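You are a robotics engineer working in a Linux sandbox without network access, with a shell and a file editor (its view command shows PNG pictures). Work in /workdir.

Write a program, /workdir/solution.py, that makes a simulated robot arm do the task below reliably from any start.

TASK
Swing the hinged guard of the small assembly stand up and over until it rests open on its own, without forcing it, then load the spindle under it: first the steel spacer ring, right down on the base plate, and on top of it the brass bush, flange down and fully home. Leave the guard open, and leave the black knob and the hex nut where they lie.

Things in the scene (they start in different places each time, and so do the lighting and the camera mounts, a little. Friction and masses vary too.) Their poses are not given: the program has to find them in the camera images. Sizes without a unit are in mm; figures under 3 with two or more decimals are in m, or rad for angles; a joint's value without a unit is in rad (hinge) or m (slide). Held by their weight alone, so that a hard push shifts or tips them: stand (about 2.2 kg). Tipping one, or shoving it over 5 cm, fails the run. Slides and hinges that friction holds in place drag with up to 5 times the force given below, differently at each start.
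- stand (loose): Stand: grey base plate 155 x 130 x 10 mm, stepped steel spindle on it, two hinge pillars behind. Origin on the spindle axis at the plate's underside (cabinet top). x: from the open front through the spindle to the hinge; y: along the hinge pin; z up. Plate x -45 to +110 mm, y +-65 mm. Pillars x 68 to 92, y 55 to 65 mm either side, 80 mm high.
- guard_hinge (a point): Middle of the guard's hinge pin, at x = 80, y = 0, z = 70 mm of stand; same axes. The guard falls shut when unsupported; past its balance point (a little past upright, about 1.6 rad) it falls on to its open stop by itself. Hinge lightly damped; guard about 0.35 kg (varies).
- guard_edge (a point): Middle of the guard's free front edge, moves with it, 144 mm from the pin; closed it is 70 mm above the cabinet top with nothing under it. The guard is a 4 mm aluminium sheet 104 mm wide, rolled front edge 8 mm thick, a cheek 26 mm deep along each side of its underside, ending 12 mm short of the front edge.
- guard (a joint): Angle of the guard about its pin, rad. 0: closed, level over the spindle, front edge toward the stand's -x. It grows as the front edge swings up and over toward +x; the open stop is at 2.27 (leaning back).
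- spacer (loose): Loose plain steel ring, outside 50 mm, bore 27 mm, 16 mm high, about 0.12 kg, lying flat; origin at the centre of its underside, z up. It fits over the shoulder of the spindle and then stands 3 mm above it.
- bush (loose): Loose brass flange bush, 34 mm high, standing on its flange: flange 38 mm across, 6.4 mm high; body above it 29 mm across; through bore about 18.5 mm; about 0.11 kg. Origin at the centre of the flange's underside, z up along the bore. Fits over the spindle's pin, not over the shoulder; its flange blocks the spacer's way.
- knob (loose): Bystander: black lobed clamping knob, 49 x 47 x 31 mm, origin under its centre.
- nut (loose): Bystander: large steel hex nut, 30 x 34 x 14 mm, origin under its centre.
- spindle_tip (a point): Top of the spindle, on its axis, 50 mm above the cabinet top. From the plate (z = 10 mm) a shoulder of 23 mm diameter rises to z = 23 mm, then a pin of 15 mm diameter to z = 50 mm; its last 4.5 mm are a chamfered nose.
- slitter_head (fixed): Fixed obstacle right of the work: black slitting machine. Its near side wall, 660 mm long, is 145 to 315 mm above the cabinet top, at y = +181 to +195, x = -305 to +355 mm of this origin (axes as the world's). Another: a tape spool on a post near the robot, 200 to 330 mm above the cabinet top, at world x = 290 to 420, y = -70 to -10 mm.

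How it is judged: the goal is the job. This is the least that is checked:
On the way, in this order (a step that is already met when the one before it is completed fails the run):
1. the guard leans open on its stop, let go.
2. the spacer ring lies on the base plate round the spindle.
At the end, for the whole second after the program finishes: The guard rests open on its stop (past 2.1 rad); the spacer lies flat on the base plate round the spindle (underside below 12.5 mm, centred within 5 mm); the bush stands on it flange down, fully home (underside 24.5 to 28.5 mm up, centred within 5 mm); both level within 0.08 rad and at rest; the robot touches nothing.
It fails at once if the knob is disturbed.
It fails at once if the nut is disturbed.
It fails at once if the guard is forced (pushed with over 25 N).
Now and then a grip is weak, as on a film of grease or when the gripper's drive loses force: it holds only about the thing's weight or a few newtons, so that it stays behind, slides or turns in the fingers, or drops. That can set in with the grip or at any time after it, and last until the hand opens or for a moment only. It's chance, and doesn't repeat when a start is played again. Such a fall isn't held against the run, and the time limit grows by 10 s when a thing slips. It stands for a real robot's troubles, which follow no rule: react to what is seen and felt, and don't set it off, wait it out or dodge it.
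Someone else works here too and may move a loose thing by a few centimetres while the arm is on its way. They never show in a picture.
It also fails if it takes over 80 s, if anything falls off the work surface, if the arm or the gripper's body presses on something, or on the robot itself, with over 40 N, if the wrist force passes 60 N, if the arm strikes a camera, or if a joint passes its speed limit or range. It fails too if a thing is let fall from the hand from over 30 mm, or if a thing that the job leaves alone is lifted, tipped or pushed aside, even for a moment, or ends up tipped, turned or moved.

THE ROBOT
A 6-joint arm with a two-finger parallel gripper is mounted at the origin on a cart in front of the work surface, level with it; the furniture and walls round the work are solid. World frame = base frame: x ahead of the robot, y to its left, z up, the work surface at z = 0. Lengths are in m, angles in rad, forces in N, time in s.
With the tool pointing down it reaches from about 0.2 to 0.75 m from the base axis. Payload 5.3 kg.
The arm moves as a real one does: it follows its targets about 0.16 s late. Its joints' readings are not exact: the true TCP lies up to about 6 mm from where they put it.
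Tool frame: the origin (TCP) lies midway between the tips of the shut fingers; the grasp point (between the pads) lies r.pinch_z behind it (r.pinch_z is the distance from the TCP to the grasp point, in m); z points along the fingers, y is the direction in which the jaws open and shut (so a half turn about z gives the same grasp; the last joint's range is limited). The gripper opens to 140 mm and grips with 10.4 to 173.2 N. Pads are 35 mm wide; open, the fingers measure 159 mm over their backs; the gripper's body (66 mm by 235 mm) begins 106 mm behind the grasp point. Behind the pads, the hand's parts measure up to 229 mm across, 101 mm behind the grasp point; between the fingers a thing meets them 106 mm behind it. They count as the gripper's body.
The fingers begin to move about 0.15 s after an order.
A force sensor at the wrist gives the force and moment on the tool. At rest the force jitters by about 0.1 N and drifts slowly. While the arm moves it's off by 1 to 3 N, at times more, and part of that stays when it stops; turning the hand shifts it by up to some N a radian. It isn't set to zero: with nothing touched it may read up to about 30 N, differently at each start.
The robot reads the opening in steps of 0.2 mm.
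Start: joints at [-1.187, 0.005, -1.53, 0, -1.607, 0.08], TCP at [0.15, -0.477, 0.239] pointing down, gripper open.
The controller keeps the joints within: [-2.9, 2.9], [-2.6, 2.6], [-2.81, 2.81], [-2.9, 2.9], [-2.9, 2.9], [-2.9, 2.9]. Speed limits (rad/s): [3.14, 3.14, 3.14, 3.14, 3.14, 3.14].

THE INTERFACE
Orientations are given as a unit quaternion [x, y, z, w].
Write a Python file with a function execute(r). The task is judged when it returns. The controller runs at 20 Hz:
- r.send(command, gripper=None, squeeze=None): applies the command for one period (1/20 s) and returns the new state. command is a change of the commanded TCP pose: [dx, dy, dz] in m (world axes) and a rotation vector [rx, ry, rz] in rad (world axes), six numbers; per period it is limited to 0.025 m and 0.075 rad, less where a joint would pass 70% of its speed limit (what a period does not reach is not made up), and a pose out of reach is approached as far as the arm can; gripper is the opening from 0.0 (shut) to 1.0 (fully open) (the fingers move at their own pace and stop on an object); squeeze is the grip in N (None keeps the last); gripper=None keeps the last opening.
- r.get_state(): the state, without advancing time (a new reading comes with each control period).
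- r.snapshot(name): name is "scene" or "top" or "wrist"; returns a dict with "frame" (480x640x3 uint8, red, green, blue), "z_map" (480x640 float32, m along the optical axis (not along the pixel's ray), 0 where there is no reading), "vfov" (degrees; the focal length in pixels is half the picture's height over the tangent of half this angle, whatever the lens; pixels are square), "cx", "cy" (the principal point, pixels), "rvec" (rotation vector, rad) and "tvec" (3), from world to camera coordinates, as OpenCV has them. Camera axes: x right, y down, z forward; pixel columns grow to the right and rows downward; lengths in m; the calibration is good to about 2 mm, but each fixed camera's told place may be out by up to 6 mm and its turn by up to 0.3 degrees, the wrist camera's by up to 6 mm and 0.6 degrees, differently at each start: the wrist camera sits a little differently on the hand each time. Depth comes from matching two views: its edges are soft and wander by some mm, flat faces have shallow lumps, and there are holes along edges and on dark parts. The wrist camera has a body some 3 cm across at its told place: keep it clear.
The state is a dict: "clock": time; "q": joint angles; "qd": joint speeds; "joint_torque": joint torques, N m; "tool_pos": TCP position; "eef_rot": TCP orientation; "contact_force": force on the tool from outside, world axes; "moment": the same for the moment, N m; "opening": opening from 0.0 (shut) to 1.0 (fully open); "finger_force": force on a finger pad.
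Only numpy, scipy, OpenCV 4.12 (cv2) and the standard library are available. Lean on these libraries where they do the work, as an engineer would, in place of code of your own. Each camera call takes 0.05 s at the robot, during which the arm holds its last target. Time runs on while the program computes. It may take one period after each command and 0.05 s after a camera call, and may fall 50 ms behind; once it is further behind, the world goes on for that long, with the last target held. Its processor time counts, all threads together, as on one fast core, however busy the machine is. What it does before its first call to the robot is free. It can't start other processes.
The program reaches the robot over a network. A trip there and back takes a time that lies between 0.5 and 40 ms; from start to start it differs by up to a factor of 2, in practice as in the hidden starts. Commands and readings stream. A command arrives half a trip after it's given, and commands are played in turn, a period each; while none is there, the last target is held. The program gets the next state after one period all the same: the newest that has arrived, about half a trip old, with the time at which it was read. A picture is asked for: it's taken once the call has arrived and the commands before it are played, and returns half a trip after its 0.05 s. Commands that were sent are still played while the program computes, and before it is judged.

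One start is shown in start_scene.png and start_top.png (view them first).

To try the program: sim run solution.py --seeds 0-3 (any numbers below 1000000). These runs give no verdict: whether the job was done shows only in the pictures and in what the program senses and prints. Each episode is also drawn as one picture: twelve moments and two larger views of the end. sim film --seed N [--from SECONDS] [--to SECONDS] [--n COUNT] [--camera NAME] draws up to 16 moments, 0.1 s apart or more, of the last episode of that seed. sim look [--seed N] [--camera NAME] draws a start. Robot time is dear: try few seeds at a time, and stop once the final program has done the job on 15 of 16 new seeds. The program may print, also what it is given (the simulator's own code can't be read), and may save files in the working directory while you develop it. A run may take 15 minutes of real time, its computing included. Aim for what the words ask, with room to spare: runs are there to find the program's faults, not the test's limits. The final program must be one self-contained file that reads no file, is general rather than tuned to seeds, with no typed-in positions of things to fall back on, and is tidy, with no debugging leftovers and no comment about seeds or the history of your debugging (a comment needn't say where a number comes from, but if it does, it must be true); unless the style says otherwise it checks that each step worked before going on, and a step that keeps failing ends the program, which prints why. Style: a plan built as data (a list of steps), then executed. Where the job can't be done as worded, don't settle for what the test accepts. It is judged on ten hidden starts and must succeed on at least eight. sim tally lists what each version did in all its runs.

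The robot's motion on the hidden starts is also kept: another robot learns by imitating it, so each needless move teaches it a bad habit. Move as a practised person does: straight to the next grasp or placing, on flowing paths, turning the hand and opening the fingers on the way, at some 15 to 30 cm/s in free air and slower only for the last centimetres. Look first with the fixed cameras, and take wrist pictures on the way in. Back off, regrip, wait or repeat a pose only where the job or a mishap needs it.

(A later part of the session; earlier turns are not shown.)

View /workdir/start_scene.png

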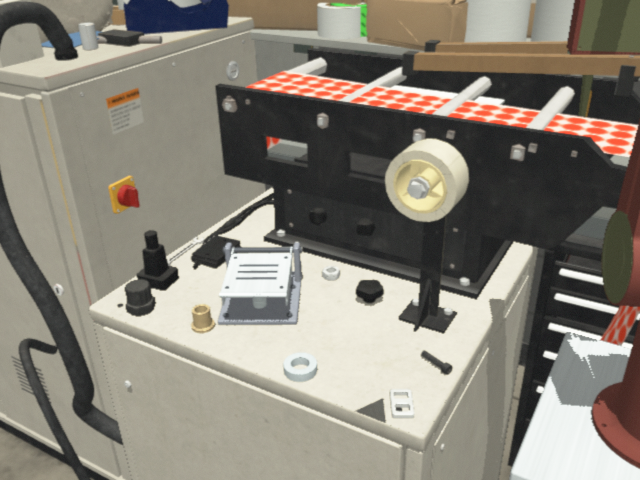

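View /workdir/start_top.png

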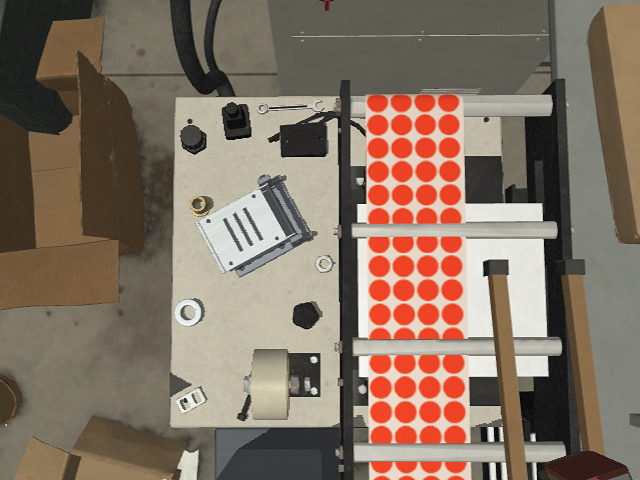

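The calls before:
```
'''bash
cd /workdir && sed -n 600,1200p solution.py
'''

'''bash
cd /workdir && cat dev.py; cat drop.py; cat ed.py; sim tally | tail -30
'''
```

```text
        """A wrist picture; its tcp and tool_axes say where the hand was when it was taken."""
        view = View(self.robot.snapshot("wrist"))
        tool_axes = view.axes @ self.mount[0].T
        tcp = view.eye - tool_axes @ self.mount[1]
        if self.mount_error is None:
            self.mount_error = fingertip_offset(view, tcp, tool_axes)
        view.eye = view.eye - tool_axes @ self.mount_error
        floor = view.level(tcp)
        self.pose[2] += self.floor - floor
        self.floor = floor
        view.tcp, view.tool_axes = tcp - (0, 0, floor), tool_axes
        return view


# ---------------------------------------------------------------- the job

WORK_AREA = np.array([0.55, 0.0]), 0.30  # centre and half size of the patch that is searched
TRANSIT_HEIGHT = 0.46  # clears the slitter and the tape spool
HOOK_TILT, HOOK_RADIUS = np.radians(50), 0.127  # hand tilt; fingertips' distance from the pin
HOOK_SIDE, HOOK_TURN = 0.012, np.radians(-15)  # keep the hand's body off the spool and the slitter
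PAST_BALANCE, FULL_LEAD = 1.78, 1.95  # guard angles: sure to fall open; where the hand leaves it
ON_STOP = GUARD_STOP - 0.025
STAND_SHIFT_LIMIT = 0.046
GRIP_FORCE = 30.0
FINGER_PLAY = 0.010  # each side of a part, before gripping
FINGER_ROOM, BODY_ROOM = 0.008, 0.038  # clearances that count as ample
CARRY_HEIGHT = SPINDLE_TOP + 0.014  # of a part's underside
UPRIGHT = 0.10  # a part that leans less than this stands on its underside
MOST_TILT, YAW_RANGE = np.radians(60), (-2.4, 2.8)  # within the wrist joints' ranges
GRIP_TURNS = (0, -10, 10, -20, 20, -30, 30, -45, -60, -75, -90, -110, -130)  # degrees, best first
PLACING_TURNS = (0, -10, 10, -20, 20, 30)
BOWS = ((0, 0), (0, 0.015), (0, 0.03), (0.02, 0.02), (0, 0.045), (0.04, 0.02), (0, 0.06), (0.06, 0.02))


def open_gap(part):
    return 2 * (part.radius + FINGER_PLAY)


class Job:
    """What is known of the scene, and the steps that change it."""

    def __init__(self, robot):
        self.robot, self.arm = robot, Arm(robot)
        self.stand = self.wall = self.clutter = None
        self.stand_shift = 0.0
        self.places = {}  # part: centre of its underside, where it was last seen standing
        self.free_spot = None  # where the part in work came from
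        self.in_hand = None  # the held part's underside, in tool axes
        self.grip_pose = None  # where the fingers last shut on a part
        self.grip_retried = False  # whether loading was already repeated with the present grip

    # The scene

    def survey(self):
        view = View(self.robot.snapshot("top"))
        view.level(np.r_[WORK_AREA[0], 0])
        self.stand = find_shut_stand(view, *WORK_AREA)
        if self.stand is None:
            raise StepFailed("the stand is not in the top picture")
        points = view.cloud(3)
        points = points[points[:, 2] > 0.015]
        local = (points[:, :2] - self.stand.xy) @ turn(self.stand.yaw)
        points = points[distance_to_box(local, (0.02, 0), (0.09, PLATE_HALF_WIDTH)) > 0.012]
        for part in (SPACER, BUSH):
            xy = spot_part(view, part, *WORK_AREA)
            if xy is None:
                raise StepFailed("the %s is not in the top picture" % part.name)
            self.places[part] = np.r_[xy, 0.0]
            points = points[np.linalg.norm(points[:, :2] - xy, axis=1) > part.foot + 0.012]
        scene = View(self.robot.snapshot("scene"))
        self.wall = find_wall(scene, self.stand)
        sides = scene.cloud(3)
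        points = np.vstack([points, sides[sides[:, 2] > BODY_START]])
        inside = (np.abs(points[:, :2] - WORK_AREA[0]).max(1) < WORK_AREA[1]) & (points[:, 2] < 0.4)
        points = points[inside & (points[:, 1] > self.wall - 0.02)]
        self.clutter = points[np.unique(np.rint(points / 0.008) @ (1, 1e3, 1e6), return_index=True)[1]]

    def update_stand(self, view, required=True):
        """Find the stand afresh, as someone may have moved it; returns by how much."""
        before, stand = self.stand, find_plate(view, self.stand)
        if stand is None and required:
            raise StepFailed("the stand is not in the wrist picture")
        self.stand = stand or before
        return np.linalg.norm(self.stand.xy - before.xy)

    @property
    def facing(self):
        """Hand yaw with the jaws along the hinge and the wrist camera on the stand's open side."""
        return self.stand.yaw % (2 * np.pi) - np.pi

    def obstacles(self, part=None):
        """Points on everything but the given part and the base plate, with the guard open."""
        across = np.linspace(-1, 1, 12)
        stand = [(0, 0, z) for z in (0.02, 0.03, 0.04, SPINDLE_TOP)]
        stand += [(x - r * np.cos(GUARD_STOP), y, HINGE_Z + r * np.sin(GUARD_STOP))
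                  for x in (HINGE_X - 0.034, HINGE_X) for r in np.linspace(0, GUARD_LENGTH, 10)
                  for y in across * GUARD_HALF_WIDTH]
        others = [place + (other.foot * np.cos(a), other.foot * np.sin(a), other.height)
                  for other, place in self.places.items() if other is not part for a in across * np.pi]
        return np.vstack([self.clutter, in_world(self.stand, stand), others])

    def body_room(self, points, pose):
        """Clearance of the hand's body and camera, as a share of what is ample."""
        local = (points - pose[:3]) @ orientation(pose).as_matrix()
        body = distance_to_box(local, (0, 0, -(BODY_START + BODY_END) / 2),
                               (*BODY_HALF_SIZE, (BODY_END - BODY_START) / 2))
        camera = distance_to_box(local, self.arm.mount[1], CAMERA_HALF_SIZE)
        return min(body.min(), camera.min()) / BODY_ROOM

    def roomiest(self, part, poses):
        """The first of these hand poses round a part that has ample room, else the best of them."""
        points = self.obstacles(part)
        if poses[0][2] < PLATE_TOP + 0.002:
            plate = [(x, y * PLATE_HALF_WIDTH, PLATE_TOP)
                     for x in np.linspace(*PLATE_X, 17) for y in np.linspace(-1, 1, 14)]
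            points = np.vstack([points, in_world(self.stand, plate)])
        finger = np.array([2 * FINGER_HALF_WIDTH, FINGER_PLAY + FINGER_THICKNESS, BODY_START]) / 2
        rooms = []
        for pose in poses:
            local = (points - pose[:3]) @ orientation(pose).as_matrix()
            local[:, 1] = np.abs(local[:, 1])
            fingers = distance_to_box(local, (0, part.radius + finger[1], -finger[2]), finger)
            rooms.append(min(fingers.min() / FINGER_ROOM, self.body_room(points, pose)))
            if rooms[-1] >= 1:
                break
        return poses[int(np.argmax(rooms))], max(rooms)

    def roomy_yaw(self, part, underside, degrees):
        poses = [np.r_[underside + (0, 0, part.grip), self.facing + np.radians(d), 0] for d in degrees]
        return self.roomiest(part, poses)[0][3]

    def travel(self, goal, speed=FAST, blend=0.0, arrive=0.0, arch=0.0):
        """Like a move, but arched upward as asked, and bowed sideways as far as the hand's body
        needs to pass the tape spool."""
        start = self.arm.pose
        points = self.clutter[self.clutter[:, 2] > BODY_START]
        t = np.linspace(0, 1, max(9, int(extent((goal - start) * POSE_SCALE) / 0.03)))[1:-1, None]
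        best, curve = -1, None
        for bow in BOWS:
            trial = start + t * (goal - start) + 4 * t * (1 - t) * np.array([*bow, arch, 0, 0])
            room = min(self.body_room(points, pose) for pose in trial[1:-1])
            if room > best + 0.1:
                best, curve = room, trial
            if room >= 1:
                break
        for pose in curve:
            left = extent((goal - pose) * POSE_SCALE) - blend
            if left < 0:
                break
            self.arm.move(pose, speed, 0.018, min(speed, np.sqrt(arrive ** 2 + 2 * BRAKING * left)))
        self.arm.move(goal, speed, blend, arrive)

    # The guard

    def hook(self, x, z, tilt=HOOK_TILT):
        """Hand pose that puts the upper corner of the shut fingertips at (x, z) of the stand."""
        pose = np.r_[in_world(self.stand, (x, HOOK_SIDE, z)), self.facing + HOOK_TURN, tilt]
        pose[:3] += orientation(pose).apply((FINGER_HALF_WIDTH, 0, 0))
        return pose

    def on_arc(self, angle):
        return self.hook(HINGE_X - HOOK_RADIUS * np.cos(angle), HINGE_Z + HOOK_RADIUS * np.sin(angle))

    def angle_at_wall(self):
        """Guard angle at which a corner of its edge reaches the slitter's wall."""
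        room = self.stand.xy[1] - self.wall - GUARD_HALF_WIDTH * abs(np.cos(self.stand.yaw))
        reach = room / max(-np.sin(self.stand.yaw), 0.1) - HINGE_X - 0.004
        return np.arccos(np.clip(-reach / GUARD_LENGTH, -1, 1))

    def reach_stand(self):
        arm = self.arm
        arm.move(arm.at_height(TRANSIT_HEIGHT), blend=0.06, arrive=FAST)
        arm.set_gap(0, GRIP_FORCE)
        arm.move(self.hook(-0.12, TRANSIT_HEIGHT - 0.09, 0.2), blend=0.10, arrive=FAST)

    def swing_guard(self):
        """Slide the shut fingers under the guard's edge and lead it past its balance point."""
        arm = self.arm
        start = np.radians(-11)

        def short_of_edge(distance):
            pose = self.on_arc(start)
            pose[:3] -= distance * orientation(pose).apply((0, 0, 1))
            return pose

        arm.move(self.hook(-0.11, 0.11), blend=0.08, arrive=FAST)
        self.update_stand(arm.look(), required=False)
        arm.move(short_of_edge(0.06), blend=0.015, arrive=CAREFUL)
        self.update_stand(arm.look())
        for _ in range(3):
            arm.move(short_of_edge(0.036), CAREFUL, blend=0.004, arrive=0.08)
            if self.update_stand(arm.look(), required=False) < 0.005:
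                break
            arm.move(short_of_edge(0.055), CAREFUL, blend=0.008, arrive=0.04)
        arm.move(self.on_arc(start), CAREFUL, blend=0.003, arrive=0.04, limit=10)
        arm.move(self.on_arc(0.12), 0.06, blend=0.008, arrive=0.06)
        wall = self.angle_at_wall()
        self.lead_guard(0.2, min(np.clip(wall, PAST_BALANCE, FULL_LEAD), wall + 0.06))

    def lead_guard(self, start, end):
        for angle in np.arange(start, end, 0.08):
            self.arm.move(self.on_arc(angle), 0.17, blend=0.012, arrive=0.17)
        self.arm.move(self.on_arc(end), 0.17, blend=0.001, limit=10)

    def resting_angle(self):
        """Draw back from the guard and see where it comes to rest."""
        arm = self.arm
        viewpoint = self.hook(0.025, 0.175, 0.65)
        arm.move(viewpoint, 0.2, blend=0.015, arrive=0.12)
        angles = []
        for _ in range(12):
            angle = guard_angle(arm.look(), self.stand)
            if angle is not None:
                if angle > ON_STOP or (angles and abs(angle - angles[-1]) < 0.012):
                    return angle
                angles.append(angle)
            arm.move(viewpoint, CAREFUL)
            arm.hold(2)
        raise StepFailed("the guard is not seen to come to rest")

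    def draw_stand_forward(self, distance):
        """Catch the spindle's pin from behind, between nearly shut fingers, and slide the stand.

        The hand stays tilted, which keeps its body away from the guard and the slitter.
        """
        arm, yaw = self.arm, self.facing + HOOK_TURN

        def behind_pin(play, z=0.033):
            return np.r_[self.stand.xy - turn(yaw) @ (0.0285 + play, 0), z, yaw, 0.3]

        arm.set_gap(0.008)
        arm.move(behind_pin(0.007, 0.075), blend=0.02, arrive=0.15)
        self.update_stand(arm.look())
        arm.move(behind_pin(0.007, 0.06), 0.15, blend=0.01, arrive=CAREFUL)
        arm.move(behind_pin(0.007), CAREFUL, blend=0.003, arrive=0.03, limit=10)
        arm.move(behind_pin(0), 0.03, blend=0.002, arrive=0.03, limit=PULL_FORCE)
        before = self.stand  # a slight sideways pull keeps the plate off the nut beside its rear
        self.stand = Stand(in_world(before, distance * np.array([-0.99, 0.14, 0]))[:2], before.yaw)
        self.stand_shift += distance
        arm.move(behind_pin(-0.001), 0.04, limit=PULL_FORCE)
        arm.settle(0.004, slice(0, 2))
        arm.move(behind_pin(0.007, 0.04), CAREFUL, blend=0.002, arrive=0.08, limit=PULL_FORCE)
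        arm.move(behind_pin(0.007, 0.085), 0.2, blend=0.015, arrive=0.2, limit=PULL_FORCE)
        arm.set_gap(0)
        arm.tare()
        self.update_stand(arm.look())
        self.stand_shift += np.linalg.norm(self.stand.xy - before.xy) - distance

    def rest_guard_on_stop(self):
        """Check that the guard fell on to its stop; make room if the slitter is in its way."""
        for _ in range(4):
            angle = self.resting_angle()
            if angle > ON_STOP:
                return
            if angle < 1.5:
                raise StepFailed("the guard fell shut")
            if angle < self.angle_at_wall() - 0.06:
                self.arm.move(self.on_arc(angle - 0.2), blend=0.01, arrive=CAREFUL)
                self.lead_guard(angle - 0.1, min(angle + 0.15, self.angle_at_wall()))
                continue
            needed = GUARD_LENGTH * (np.cos(angle) - np.cos(GUARD_STOP)) + 0.004
            allowed = STAND_SHIFT_LIMIT - self.stand_shift
            if allowed < 0.004:
                print("The stand may be slid no further: the guard leans on the slitter, at %.2f rad." % angle)
                return
            print("The slitter stops the guard at %.2f rad: sliding the stand forward." % angle)
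            self.draw_stand_forward(min(needed, allowed))
        raise StepFailed("the guard does not reach its stop")

    def recover_guard(self, failure):
        """Back away from the guard and see how it stands."""
        arm = self.arm
        back = arm.pose.copy()
        back[:3] -= 0.04 * orientation(back).apply((0, 0, 1))
        arm.move(back, CAREFUL, blend=0.01, arrive=CAREFUL, limit=None)
        arm.tare()
        arm.set_gap(0)
        arm.move(self.hook(-0.10, 0.20), 0.2)
        arm.settle(0.005)
        view = arm.look()
        self.update_stand(view)
        angle = guard_angle(view, self.stand)
        return Job.swing_guard if angle is not None and angle < 1.5 else Job.rest_guard_on_stop

    # The parts

    def pick(self, part):
        arm = self.arm

        def above(height):
            return np.r_[self.places[part] + (0, 0, height), yaw, 0]

        def sight():
            """Look again, as someone may have moved the part; returns by how much."""
            seen = find_part(arm.look(), part, self.places[part], 0.06)
            if seen is None or abs(seen.base[2] - self.places[part][2]) > 0.004:
                return None
            moved = np.linalg.norm(seen.base[:2] - self.places[part][:2])
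            self.places[part][:2] = seen.base[:2]
            return moved

        yaw = self.roomy_yaw(part, self.places[part], GRIP_TURNS)
        hover = max(part.height + 0.025, 0.055)
        arm.set_gap(open_gap(part))
        self.travel(above(hover + 0.015), blend=0.05, arrive=0.2)
        sight()
        for _ in range(3):
            yaw = self.roomy_yaw(part, self.places[part], GRIP_TURNS)
            arm.move(above(hover), blend=0.006, arrive=0.06)
            moved = sight()
            if moved is None:
                arm.move(above(hover))
                arm.settle(0.002)
            elif moved < 0.008:
                break
        else:
            raise StepFailed("the %s is not where it was" % part.name)
        if self.free_spot is None:
            self.free_spot = self.places[part].copy()
        arm.move(above(part.height + 0.008), 0.15, blend=0.006, arrive=CAREFUL)
        arm.move(above(part.grip), CAREFUL, limit=9)
        arm.settle(0.006, limit=9)
        self.take_hold(part)
        self.in_hand, self.grip_retried = np.array([0, 0, part.grip]), False

    def take_hold(self, part):
        self.grip_pose = self.arm.pose.copy()
        self.arm.grip(GRIP_FORCE)
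        self.arm.tare()
        if abs(self.arm.gap - 2 * part.radius) > 0.004:
            raise Slipped("the fingers closed to %.0f mm on the %s" % (1000 * self.arm.gap, part.name))
        self.feel_held(part)

    def feel_held(self, part):
        if self.arm.gap < 2 * part.radius - 0.004:
            raise Slipped("the %s left the fingers" % part.name)
        if self.arm.state["finger_force"] < GRIP_FORCE / 4:
            raise Slipped("the grip on the %s is weak" % part.name)

    def see_held(self, view, part):
        """Measure how the part sits in the fingers."""
        expected = view.tcp + view.tool_axes @ self.in_hand
        seen = find_part(view, part, expected, 0.008)
        if seen is None or lean_of(seen.axis) > 0.07 or abs(seen.base[2] - view.tcp[2] + part.grip) > 0.006:
            raise Slipped("the %s moved in the fingers" % part.name)
        top = seen.base + part.height * seen.axis
        self.in_hand = (top - view.tcp) @ view.tool_axes + (0, 0, part.height)

    def over_spindle(self, underside, yaw):
        pose = np.r_[self.stand.xy, underside, yaw, 0]
        pose[:3] -= orientation(pose).apply(self.in_hand)
        return pose

    def carry(self, part):
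        """Bring the held part over the spindle, measuring both on the way."""
        arm = self.arm
        yaw = self.roomy_yaw(part, np.r_[self.stand.xy, part.seat], PLACING_TURNS)
        arm.watch = lambda: self.feel_held(part)
        hover = self.over_spindle(CARRY_HEIGHT, yaw)
        if np.linalg.norm(arm.pose[:2] - hover[:2]) > 0.095:
            arm.move(arm.at_height(arm.pose[2] + 0.035), 0.15, blend=0.015, arrive=0.15)
            self.travel(hover, 0.22, blend=0.055, arrive=0.2, arch=0.018)
        else:
            arm.move(arm.at_height(hover[2] + 0.004), 0.15, blend=0.005, arrive=0.05, limit=PULL_FORCE)
        view = arm.look()
        self.see_held(view, part)
        self.update_stand(view, required=False)
        for _ in range(3):  # the deciding picture is taken as the hand slows, free of motion blur
            arm.move(self.over_spindle(CARRY_HEIGHT, yaw), 0.2, blend=0.008, arrive=0.08)
            arm.move(self.over_spindle(SPINDLE_TOP + 0.006, yaw), CAREFUL)
            arm.settle(0.004, slice(0, 2), BUMP_FORCE)
            view = arm.look()
            self.see_held(view, part)
            if self.update_stand(view) < 0.02:
                break
        arm.move(self.over_spindle(SPINDLE_TOP + 0.003, yaw), CAREFUL)
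        arm.settle(0.0012 if part is BUSH else 0.003, slice(0, 2), BUMP_FORCE)
        self.feel_held(part)
        arm.watch = None

    def lower(self, part):
        """Lower the part down the spindle until it is home, slowly where the fit is close."""
        arm, yaw = self.arm, self.arm.pose[3]
        arm.tare()
        with suppress(Contact):  # the height at which it stops tells whether it is home
            arm.move(self.over_spindle(part.entry + 0.004, yaw), 0.08, blend=0.001, arrive=0.03, limit=9)
            arm.move(self.over_spindle(part.entry - 0.007, yaw), 0.03, blend=0.001, arrive=0.03, limit=9)
            arm.move(self.over_spindle(part.seat + 0.004, yaw), 0.05, blend=0.001, arrive=CREEP, limit=9)
            arm.touch_down(self.over_spindle(part.seat - 0.0006, yaw))
        short = arm.position[2] - self.in_hand[2] - part.seat
        if short > 0.007:
            raise StepFailed("the %s stuck %.0f mm short of home" % (part.name, 1000 * short))

    def release(self, part):
        """Let go, rise, and check on the way up that the part is home."""
        arm = self.arm
        arm.let_go(open_gap(part))
        self.in_hand = None
        arm.move(arm.at_height(part.seat + part.height + 0.06), blend=0.015, arrive=0.15)
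        if not self.is_home(arm.look(), part):
            raise StepFailed("the %s is not home" % part.name)

    def is_home(self, view, part):
        self.update_stand(view)
        seat = np.r_[self.stand.xy, part.seat]
        seen = find_part(view, part, seat, 0.008)
        if (seen is None or abs(seen.base[2] - part.seat) > 0.0016 or lean_of(seen.axis) > 0.06
                or np.linalg.norm(seen.base[:2] - seat[:2]) > 0.004):
            return False
        self.places[part], self.free_spot = seen.base, None
        return True

    def withdraw(self):
        self.arm.move(self.arm.at_height(0.125))
        angle = guard_angle(View(self.robot.snapshot("top")), self.stand)
        if angle is not None and angle < 1.8:
            raise StepFailed("the guard has not stayed open")

    # Mishaps with the parts

    def recover_part(self, part, failure):
        """Get the part back to where a step can take it on; returns that step, None if it is home."""
        arm = self.arm
        arm.brake()
        arm.hold(4)  # fingers that have lost a part need a moment to shut
        if self.is_holding(part):
            if self.in_hand is not None and not isinstance(failure, Slipped) and not self.grip_retried:
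                self.grip_retried = True
                return Job.carry
            self.put_down(part)
        for _ in range(3):
            seen = self.search(part)
            if seen is None:
                return None
            if lean_of(seen.axis) < UPRIGHT:
                self.places[part] = seen.base * (1, 1, seen.base[2] > 0.003)
                return Job.pick
            self.stand_up(part, seen)
        raise StepFailed("the %s does not stand up" % part.name)

    def is_holding(self, part):
        return self.arm.gripper == 0 and self.arm.gap > part.radius

    def put_down(self, part):
        """Set a badly held part down: where it is if it was hardly lifted, else on the free spot."""
        arm = self.arm

        def still_there():
            if not self.is_holding(part):
                raise Slipped("the %s left the fingers" % part.name)

        arm.watch = still_there
        floor = self.grip_pose[2]
        if np.linalg.norm(arm.position[:2] - self.grip_pose[:2]) > 0.025:
            if np.linalg.norm(arm.position[:2] - self.stand.xy) < 0.06:
                arm.move(arm.at_height(CARRY_HEIGHT + 0.03), 0.15, blend=0.01, arrive=CAREFUL, limit=PULL_FORCE)
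            yaw, floor = self.roomy_yaw(part, self.free_spot, GRIP_TURNS), part.grip
            self.travel(np.r_[self.free_spot[:2], 0.045, yaw, 0], 0.2, blend=0.003, arrive=0.03)
        else:
            arm.move(np.r_[self.grip_pose[:2], max(arm.position[2], floor), self.grip_pose[3:]], CAREFUL)
        arm.tare()
        arm.touch_down(arm.at_height(floor), 0.035)
        arm.watch = None
        arm.let_go(2 * (part.foot + FINGER_PLAY))

    def search(self, part):
        """Find a part that is out of the fingers, once it lies still; None if it is home."""
        arm = self.arm
        lost_at, self.in_hand = arm.position[:2], None
        arm.tare()
        arm.move(arm.at_height(max(arm.pose[2], 0.09)), 0.2, blend=0.015, arrive=CAREFUL, limit=PULL_FORCE)
        if abs(arm.pose[4]) > 0.3:
            arm.move(np.r_[arm.pose[:2], 0.1, arm.pose[3], 0], blend=0.015, arrive=CAREFUL)
        arm.set_gap(0.11)  # wide, to see between the fingers
        viewpoints = in_world(self.stand, [(0, 0.01, 0.14), (-0.09, 0.06, 0.2), (-0.09, -0.02, 0.2)]).tolist()
        if np.linalg.norm(lost_at - self.stand.xy) > 0.11:
            viewpoints.insert(0, (*lost_at, 0.11))
        for viewpoint in viewpoints:
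            self.travel(np.r_[viewpoint, self.roomy_yaw(part, np.array(viewpoint), GRIP_TURNS), 0])
            arm.catch_up()
            previous = None
            for _ in range(8):
                view = arm.look()
                self.update_stand(view, required=False)
                seen = find_fallen(view, part, self.stand, lost_at)
                if seen is None:
                    break
                if lean_of(seen.axis) < 2 * UPRIGHT:
                    seen = find_part(view, part, seen.base, 0.008) or seen
                if np.linalg.norm(seen.base - (*self.stand.xy, part.seat)) < 0.006 and self.is_home(view, part):
                    return None
                middle = seen.base + seen.axis * part.height / 2
                if lean_of(seen.axis) < UPRIGHT or (previous is not None and np.allclose(middle, previous, atol=0.002)):
                    return seen
                previous = middle
        raise Hopeless("the %s is not to be found" % part.name)

    def stand_up(self, part, seen):
        """Grip a leaning or lying part across its axis, right it and set it on the free spot.

        The hand turns while upright and only then tilts, with its body away from the stand.
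        What lean is left is small enough for the part to tip on to its underside when let go.
        """
        arm, lean = self.arm, lean_of(seen.axis)
        if lean > 2.2:
            raise Hopeless("the %s has landed upside down" % part.name)
        reach, depth = (0.027, 0.008) if part is BUSH else (part.height / 2, 0.004)
        tilt = min(lean, 0.25)
        swing = min(lean, tilt + MOST_TILT)
        bearing = np.arctan2(seen.axis[1], seen.axis[0])
        grips = [np.r_[seen.base + reach * seen.axis, wrap(bearing + half_turn), side * tilt]
                 for half_turn, side in ((0, 1), (np.pi, -1))]

        def finish(grip):
            """Yaw and tilt at which the hand lets go."""
            end_tilt = np.sign(grip[4]) * (tilt - swing)
            return (self.facing if end_tilt > -0.3 else self.facing - np.pi), end_tilt

        def turning(grip):
            return np.abs(np.diff([arm.pose[3], grip[3], finish(grip)[0], self.facing])).sum()

        grips = sorted((grip for grip in grips if YAW_RANGE[0] < grip[3] < YAW_RANGE[1]), key=turning)
        for grip in grips:
            grip[:3] += depth * orientation(grip).apply((0, 0, 1))
        grip, room = self.roomiest(part, grips)
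        if room == 0:
            raise Hopeless("there is no room to grip the %s where it lies" % part.name)
        clear, (end_yaw, end_tilt) = max(grip[2] + 0.05, CARRY_HEIGHT + 0.03), finish(grip)
        arm.set_gap(2 * (part.foot + 0.007))
        self.travel(np.r_[grip[:2], clear, grip[3], 0], blend=0.015, arrive=CAREFUL)
        arm.move(np.r_[grip[:2], clear - 0.015, grip[3:]])
        arm.catch_up()
        arm.move(grip, 0.08, limit=9)
        arm.settle(0.003, limit=9)
        self.take_hold(part)
        arm.watch = lambda: self.feel_held(part)
        height = clear if np.linalg.norm(grip[:2] - self.stand.xy) < 0.09 else 0.05
        arm.move(arm.at_height(height), 0.15, blend=0.01, arrive=CAREFUL, limit=PULL_FORCE)
        ends = [np.r_[self.free_spot + (0, 0, part.foot * np.sin(lean - swing)), yaw, end_tilt]
                for yaw in end_yaw + np.radians(PLACING_TURNS)]
        for end in ends:
            end[:3] -= (orientation(end) * orientation(grip).inv()).apply(seen.base - grip[:3])
        end = self.roomiest(part, ends)[0]
        self.travel(np.r_[end[:2], height, end[3], 0], 0.25, blend=0.015, arrive=CAREFUL)
        arm.move(end + (0, 0, 0.015, 0, 0), 0.2)
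        arm.catch_up()
        arm.watch = None
        arm.tare()
        arm.touch_down(end - (0, 0, 0.003, 0, 0), 0.03)
        arm.let_go(2 * (part.foot + 0.014))
        arm.hold(5)


# ---------------------------------------------------------------- the plan

# recover is called when a step of the stage fails, and returns the step to go on from.
Stage = namedtuple("Stage", "name steps arguments recover")
LOADING = [Job.pick, Job.carry, Job.lower, Job.release]
PLAN = [
    Stage("survey the scene", [Job.survey], (), lambda job, failure: Job.survey),
    Stage("reach the stand", [Job.reach_stand], (), None),
    Stage("open the guard", [Job.swing_guard, Job.rest_guard_on_stop], (), Job.recover_guard),
    Stage("load the spacer", LOADING, (SPACER,), Job.recover_part),
    Stage("load the bush", LOADING, (BUSH,), Job.recover_part),
    Stage("withdraw", [Job.withdraw], (), None),
]
MOST_FAILURES = 5  # per stage


def run_stage(job, stage):
    """Run a stage's steps in turn, recovering from failures; returns whether it got done."""
    step, failure, failures = stage.steps[0], None, 0
    while step:
        try:
            if failure:
                step, failure = stage.recover(job, *stage.arguments, failure), None
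            else:
                step(job, *stage.arguments)
                step = dict(zip(stage.steps, stage.steps[1:])).get(step)
        except StepFailed as error:
            failure, failures = error, failures + 1
            job.arm.watch = None
            print("%s: %s." % (stage.name, error))
            if stage.recover is None or failures == MOST_FAILURES or isinstance(error, Hopeless):
                return False
    return True


def execute(r):
    job = Job(r)
    for stage in PLAN:
        if not run_stage(job, stage):
            job.arm.hold(2)
            print("Stopped: could not %s." % stage.name)
            return
    print("Done: the guard is open, the spacer and the bush are home.")
```

```text

# ---- development recorder
_execute=execute
def execute(r):
    import pickle,traceback,os,sys
    np.set_printoptions(precision=4,suppress=True,linewidth=170)
    log=[];pics=[]
    class R:
        pinch_z=r.pinch_z
        def get_state(s):return r.get_state()
        def send(s,c,g=None,q=None):
            g=meddle(r,J,g)
            st=r.send(c,g,q);log.append((J[0].arm.pose.copy() if J else None,st,sys._getframe(3).f_code.co_name));return st
        def snapshot(s,n):
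            w=r.snapshot(n);pics.append((n+' '+sys._getframe(2).f_code.co_name,w,r.get_state()));return w
    J=[];i0=Job.__init__
    def init(s,rr):i0(s,rr);J.append(s)
    Job.__init__=init
    def trace(name):
        f=globals()[name]
        def g(*a,**k):
            o=f(*a,**k)
            if VERBOSE or name in('find_fallen','fit_solid','guard_angle') or (o is None and name!='find_plate'):print('  %.2f #%d'%(r.get_state()['clock'],len(pics)-1),name,fmt(o))
            return o
        globals()[name]=g
    for n in('find_plate','find_part','guard_angle','fingertip_offset','find_wall','find_fallen','fit_solid'):trace(n)
    try:_execute(R())
    except Exception:
        print(traceback.format_exc()[-600:]);J[0].arm.watch=None;J[0].arm.hold(10);R().snapshot('wrist')
    print('final',fmt(J[0].stand),[fmt(p-np.r_[J[0].stand.xy,0]) for p in J[0].places.values()])
    C=np.array([true_clear(s['tool_pos'],s['eef_rot']) for p,s,n in log[30::2]]);print('clear spool,wall',C.min(0).round(3))
    fn='d/r_%d.pk'%abs(log[0][1]['contact_force'][0]*1e4)
    st=J[0].arm;pickle.dump((log,[(t,dict(w,frame=cv2.imencode('.png',w['frame'])[1],z_map=cv2.imencode('.png',(w['z_map']*2e4).clip(0,65535).astype('u2'))[1]),s) for t,w,s in pics]),open(fn,'wb'));pickle.dump((st.mount,st.mount_error),open(fn+'m','wb'));print('saved',fn,'t=%.1f'%r.get_state()['clock'])
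VERBOSE=False
def fmt(o):return [fmt(x) for x in o] if isinstance(o,tuple) else o if o is None else np.round(o,4).tolist()
def meddle(r,J,g):return g

def true_clear(pos,quat):
    R=Rotation.from_quat(quat).as_matrix()
    a=np.linspace(0,6.28,40);sp=np.vstack([np.c_[.355+r*np.cos(a),y+0*a,.265+r*np.sin(a)] for r,y in((.065,-.01),(.065,-.04),(.065,-.07),(.04,-.01),(.012,.008))])
    x,z=np.meshgrid(np.arange(.13,.79,.01),np.arange(.145,.32,.01));wl=np.c_[x.ravel(),0*x.ravel()-.146,z.ravel()]
    o=[]
    for P in(sp,wl):
        L=(P-pos)@R;o.append(min(distance_to_box(L,(0,0,-.187),(.033,.1175,.07)).min(),distance_to_box(L,(.0945,-.016,-.209),.015).min()))
    return o
M={'n':0,'done':set(),'rng':None}
def meddle(r,J,g):
    if not J:return g
    j=J[0]
    if M['rng'] is None:M['rng']=np.random.default_rng(int(abs(r.get_state()['contact_force'][1])*10));M['d']=M['rng'].uniform(*DROP,2)
    if M['n']>0:M['n']-=1;return M['g']
    if j.in_hand is not None and j.arm.watch:
        k=int(j.arm.gap<.04)
        if k in WHICH and k not in M['done'] and np.linalg.norm(j.arm.position[:2]-j.stand.xy)<M['d'][k]:
            M['done'].add(k);M['n']=1;M['g']=(j.arm.gap+(.012 if k else .004))/.14;print('  DROP',k,M['d'][k],r.get_state()['clock']);return M['g']
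    return g
DROP=(.04,.12);WHICH=(0,1)
s=open('solution.py').read()
def rep(a,b,n=1):
    global s
    assert s.count(a)==n,(a,s.count(a)); s=s.replace(a,b)
def between(a,b,new):
    global s
    i=s.index(a);j=s.index(b,i);s=s[:i]+new+s[j:]
def save():open('solution.py','w').write(s)
version 1, grab.py: 8 runs, on seeds 0-7; peak wrist force 0 N, highest fall 0 mm, largest shift of a thing to be left alone 0 mm
version 2, ex.py: 1 runs, on seeds 3; peak wrist force 4 N, highest fall 0 mm, largest shift of a thing to be left alone 0 mm
version 3, ex.py: 1 runs, on seeds 7; peak wrist force 6 N, highest fall 0 mm, largest shift of a thing to be left alone 0 mm
version 4, ex.py: 2 runs, on seeds 0,6; peak wrist force 6 N, highest fall 0 mm, largest shift of a thing to be left alone 0 mm
version 5, ex.py: 3 runs, on seeds 0,3,7; peak wrist force 6 N, highest fall 0 mm, largest shift of a thing to be left alone 0 mm
version 6, ex.py: 2 runs, on seeds 0,7; peak wrist force 19 N, highest fall 0 mm, largest shift of a thing to be left alone 0 mm
version 7, ex.py: 4 runs, on seeds 1-2,4-5; peak wrist force 29 N, highest fall 0 mm, largest shift of a thing to be left alone 0 mm
version 8, ex.py: 8 runs, on seeds 5,8-14; peak wrist force 7 N, highest fall 1 mm, largest shift of a thing to be left alone 0 mm
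version 9, ex.py: 6 runs, on seeds 13,15-19; peak wrist force 30 N, highest fall 915 mm, largest shift of a thing to be left alone 0 mm
version 10, ex.py: 6 runs, on seeds 13,15,20-23; peak wrist force 64 N, highest fall 850 mm, largest shift of a thing to be left alone 0 mm
version 11, ex.py: 6 runs, on seeds 13,20,22-25; peak wrist force 26 N, highest fall 841 mm, largest shift of a thing to be left alone 0 mm
The program as it stands hasn't run.
```

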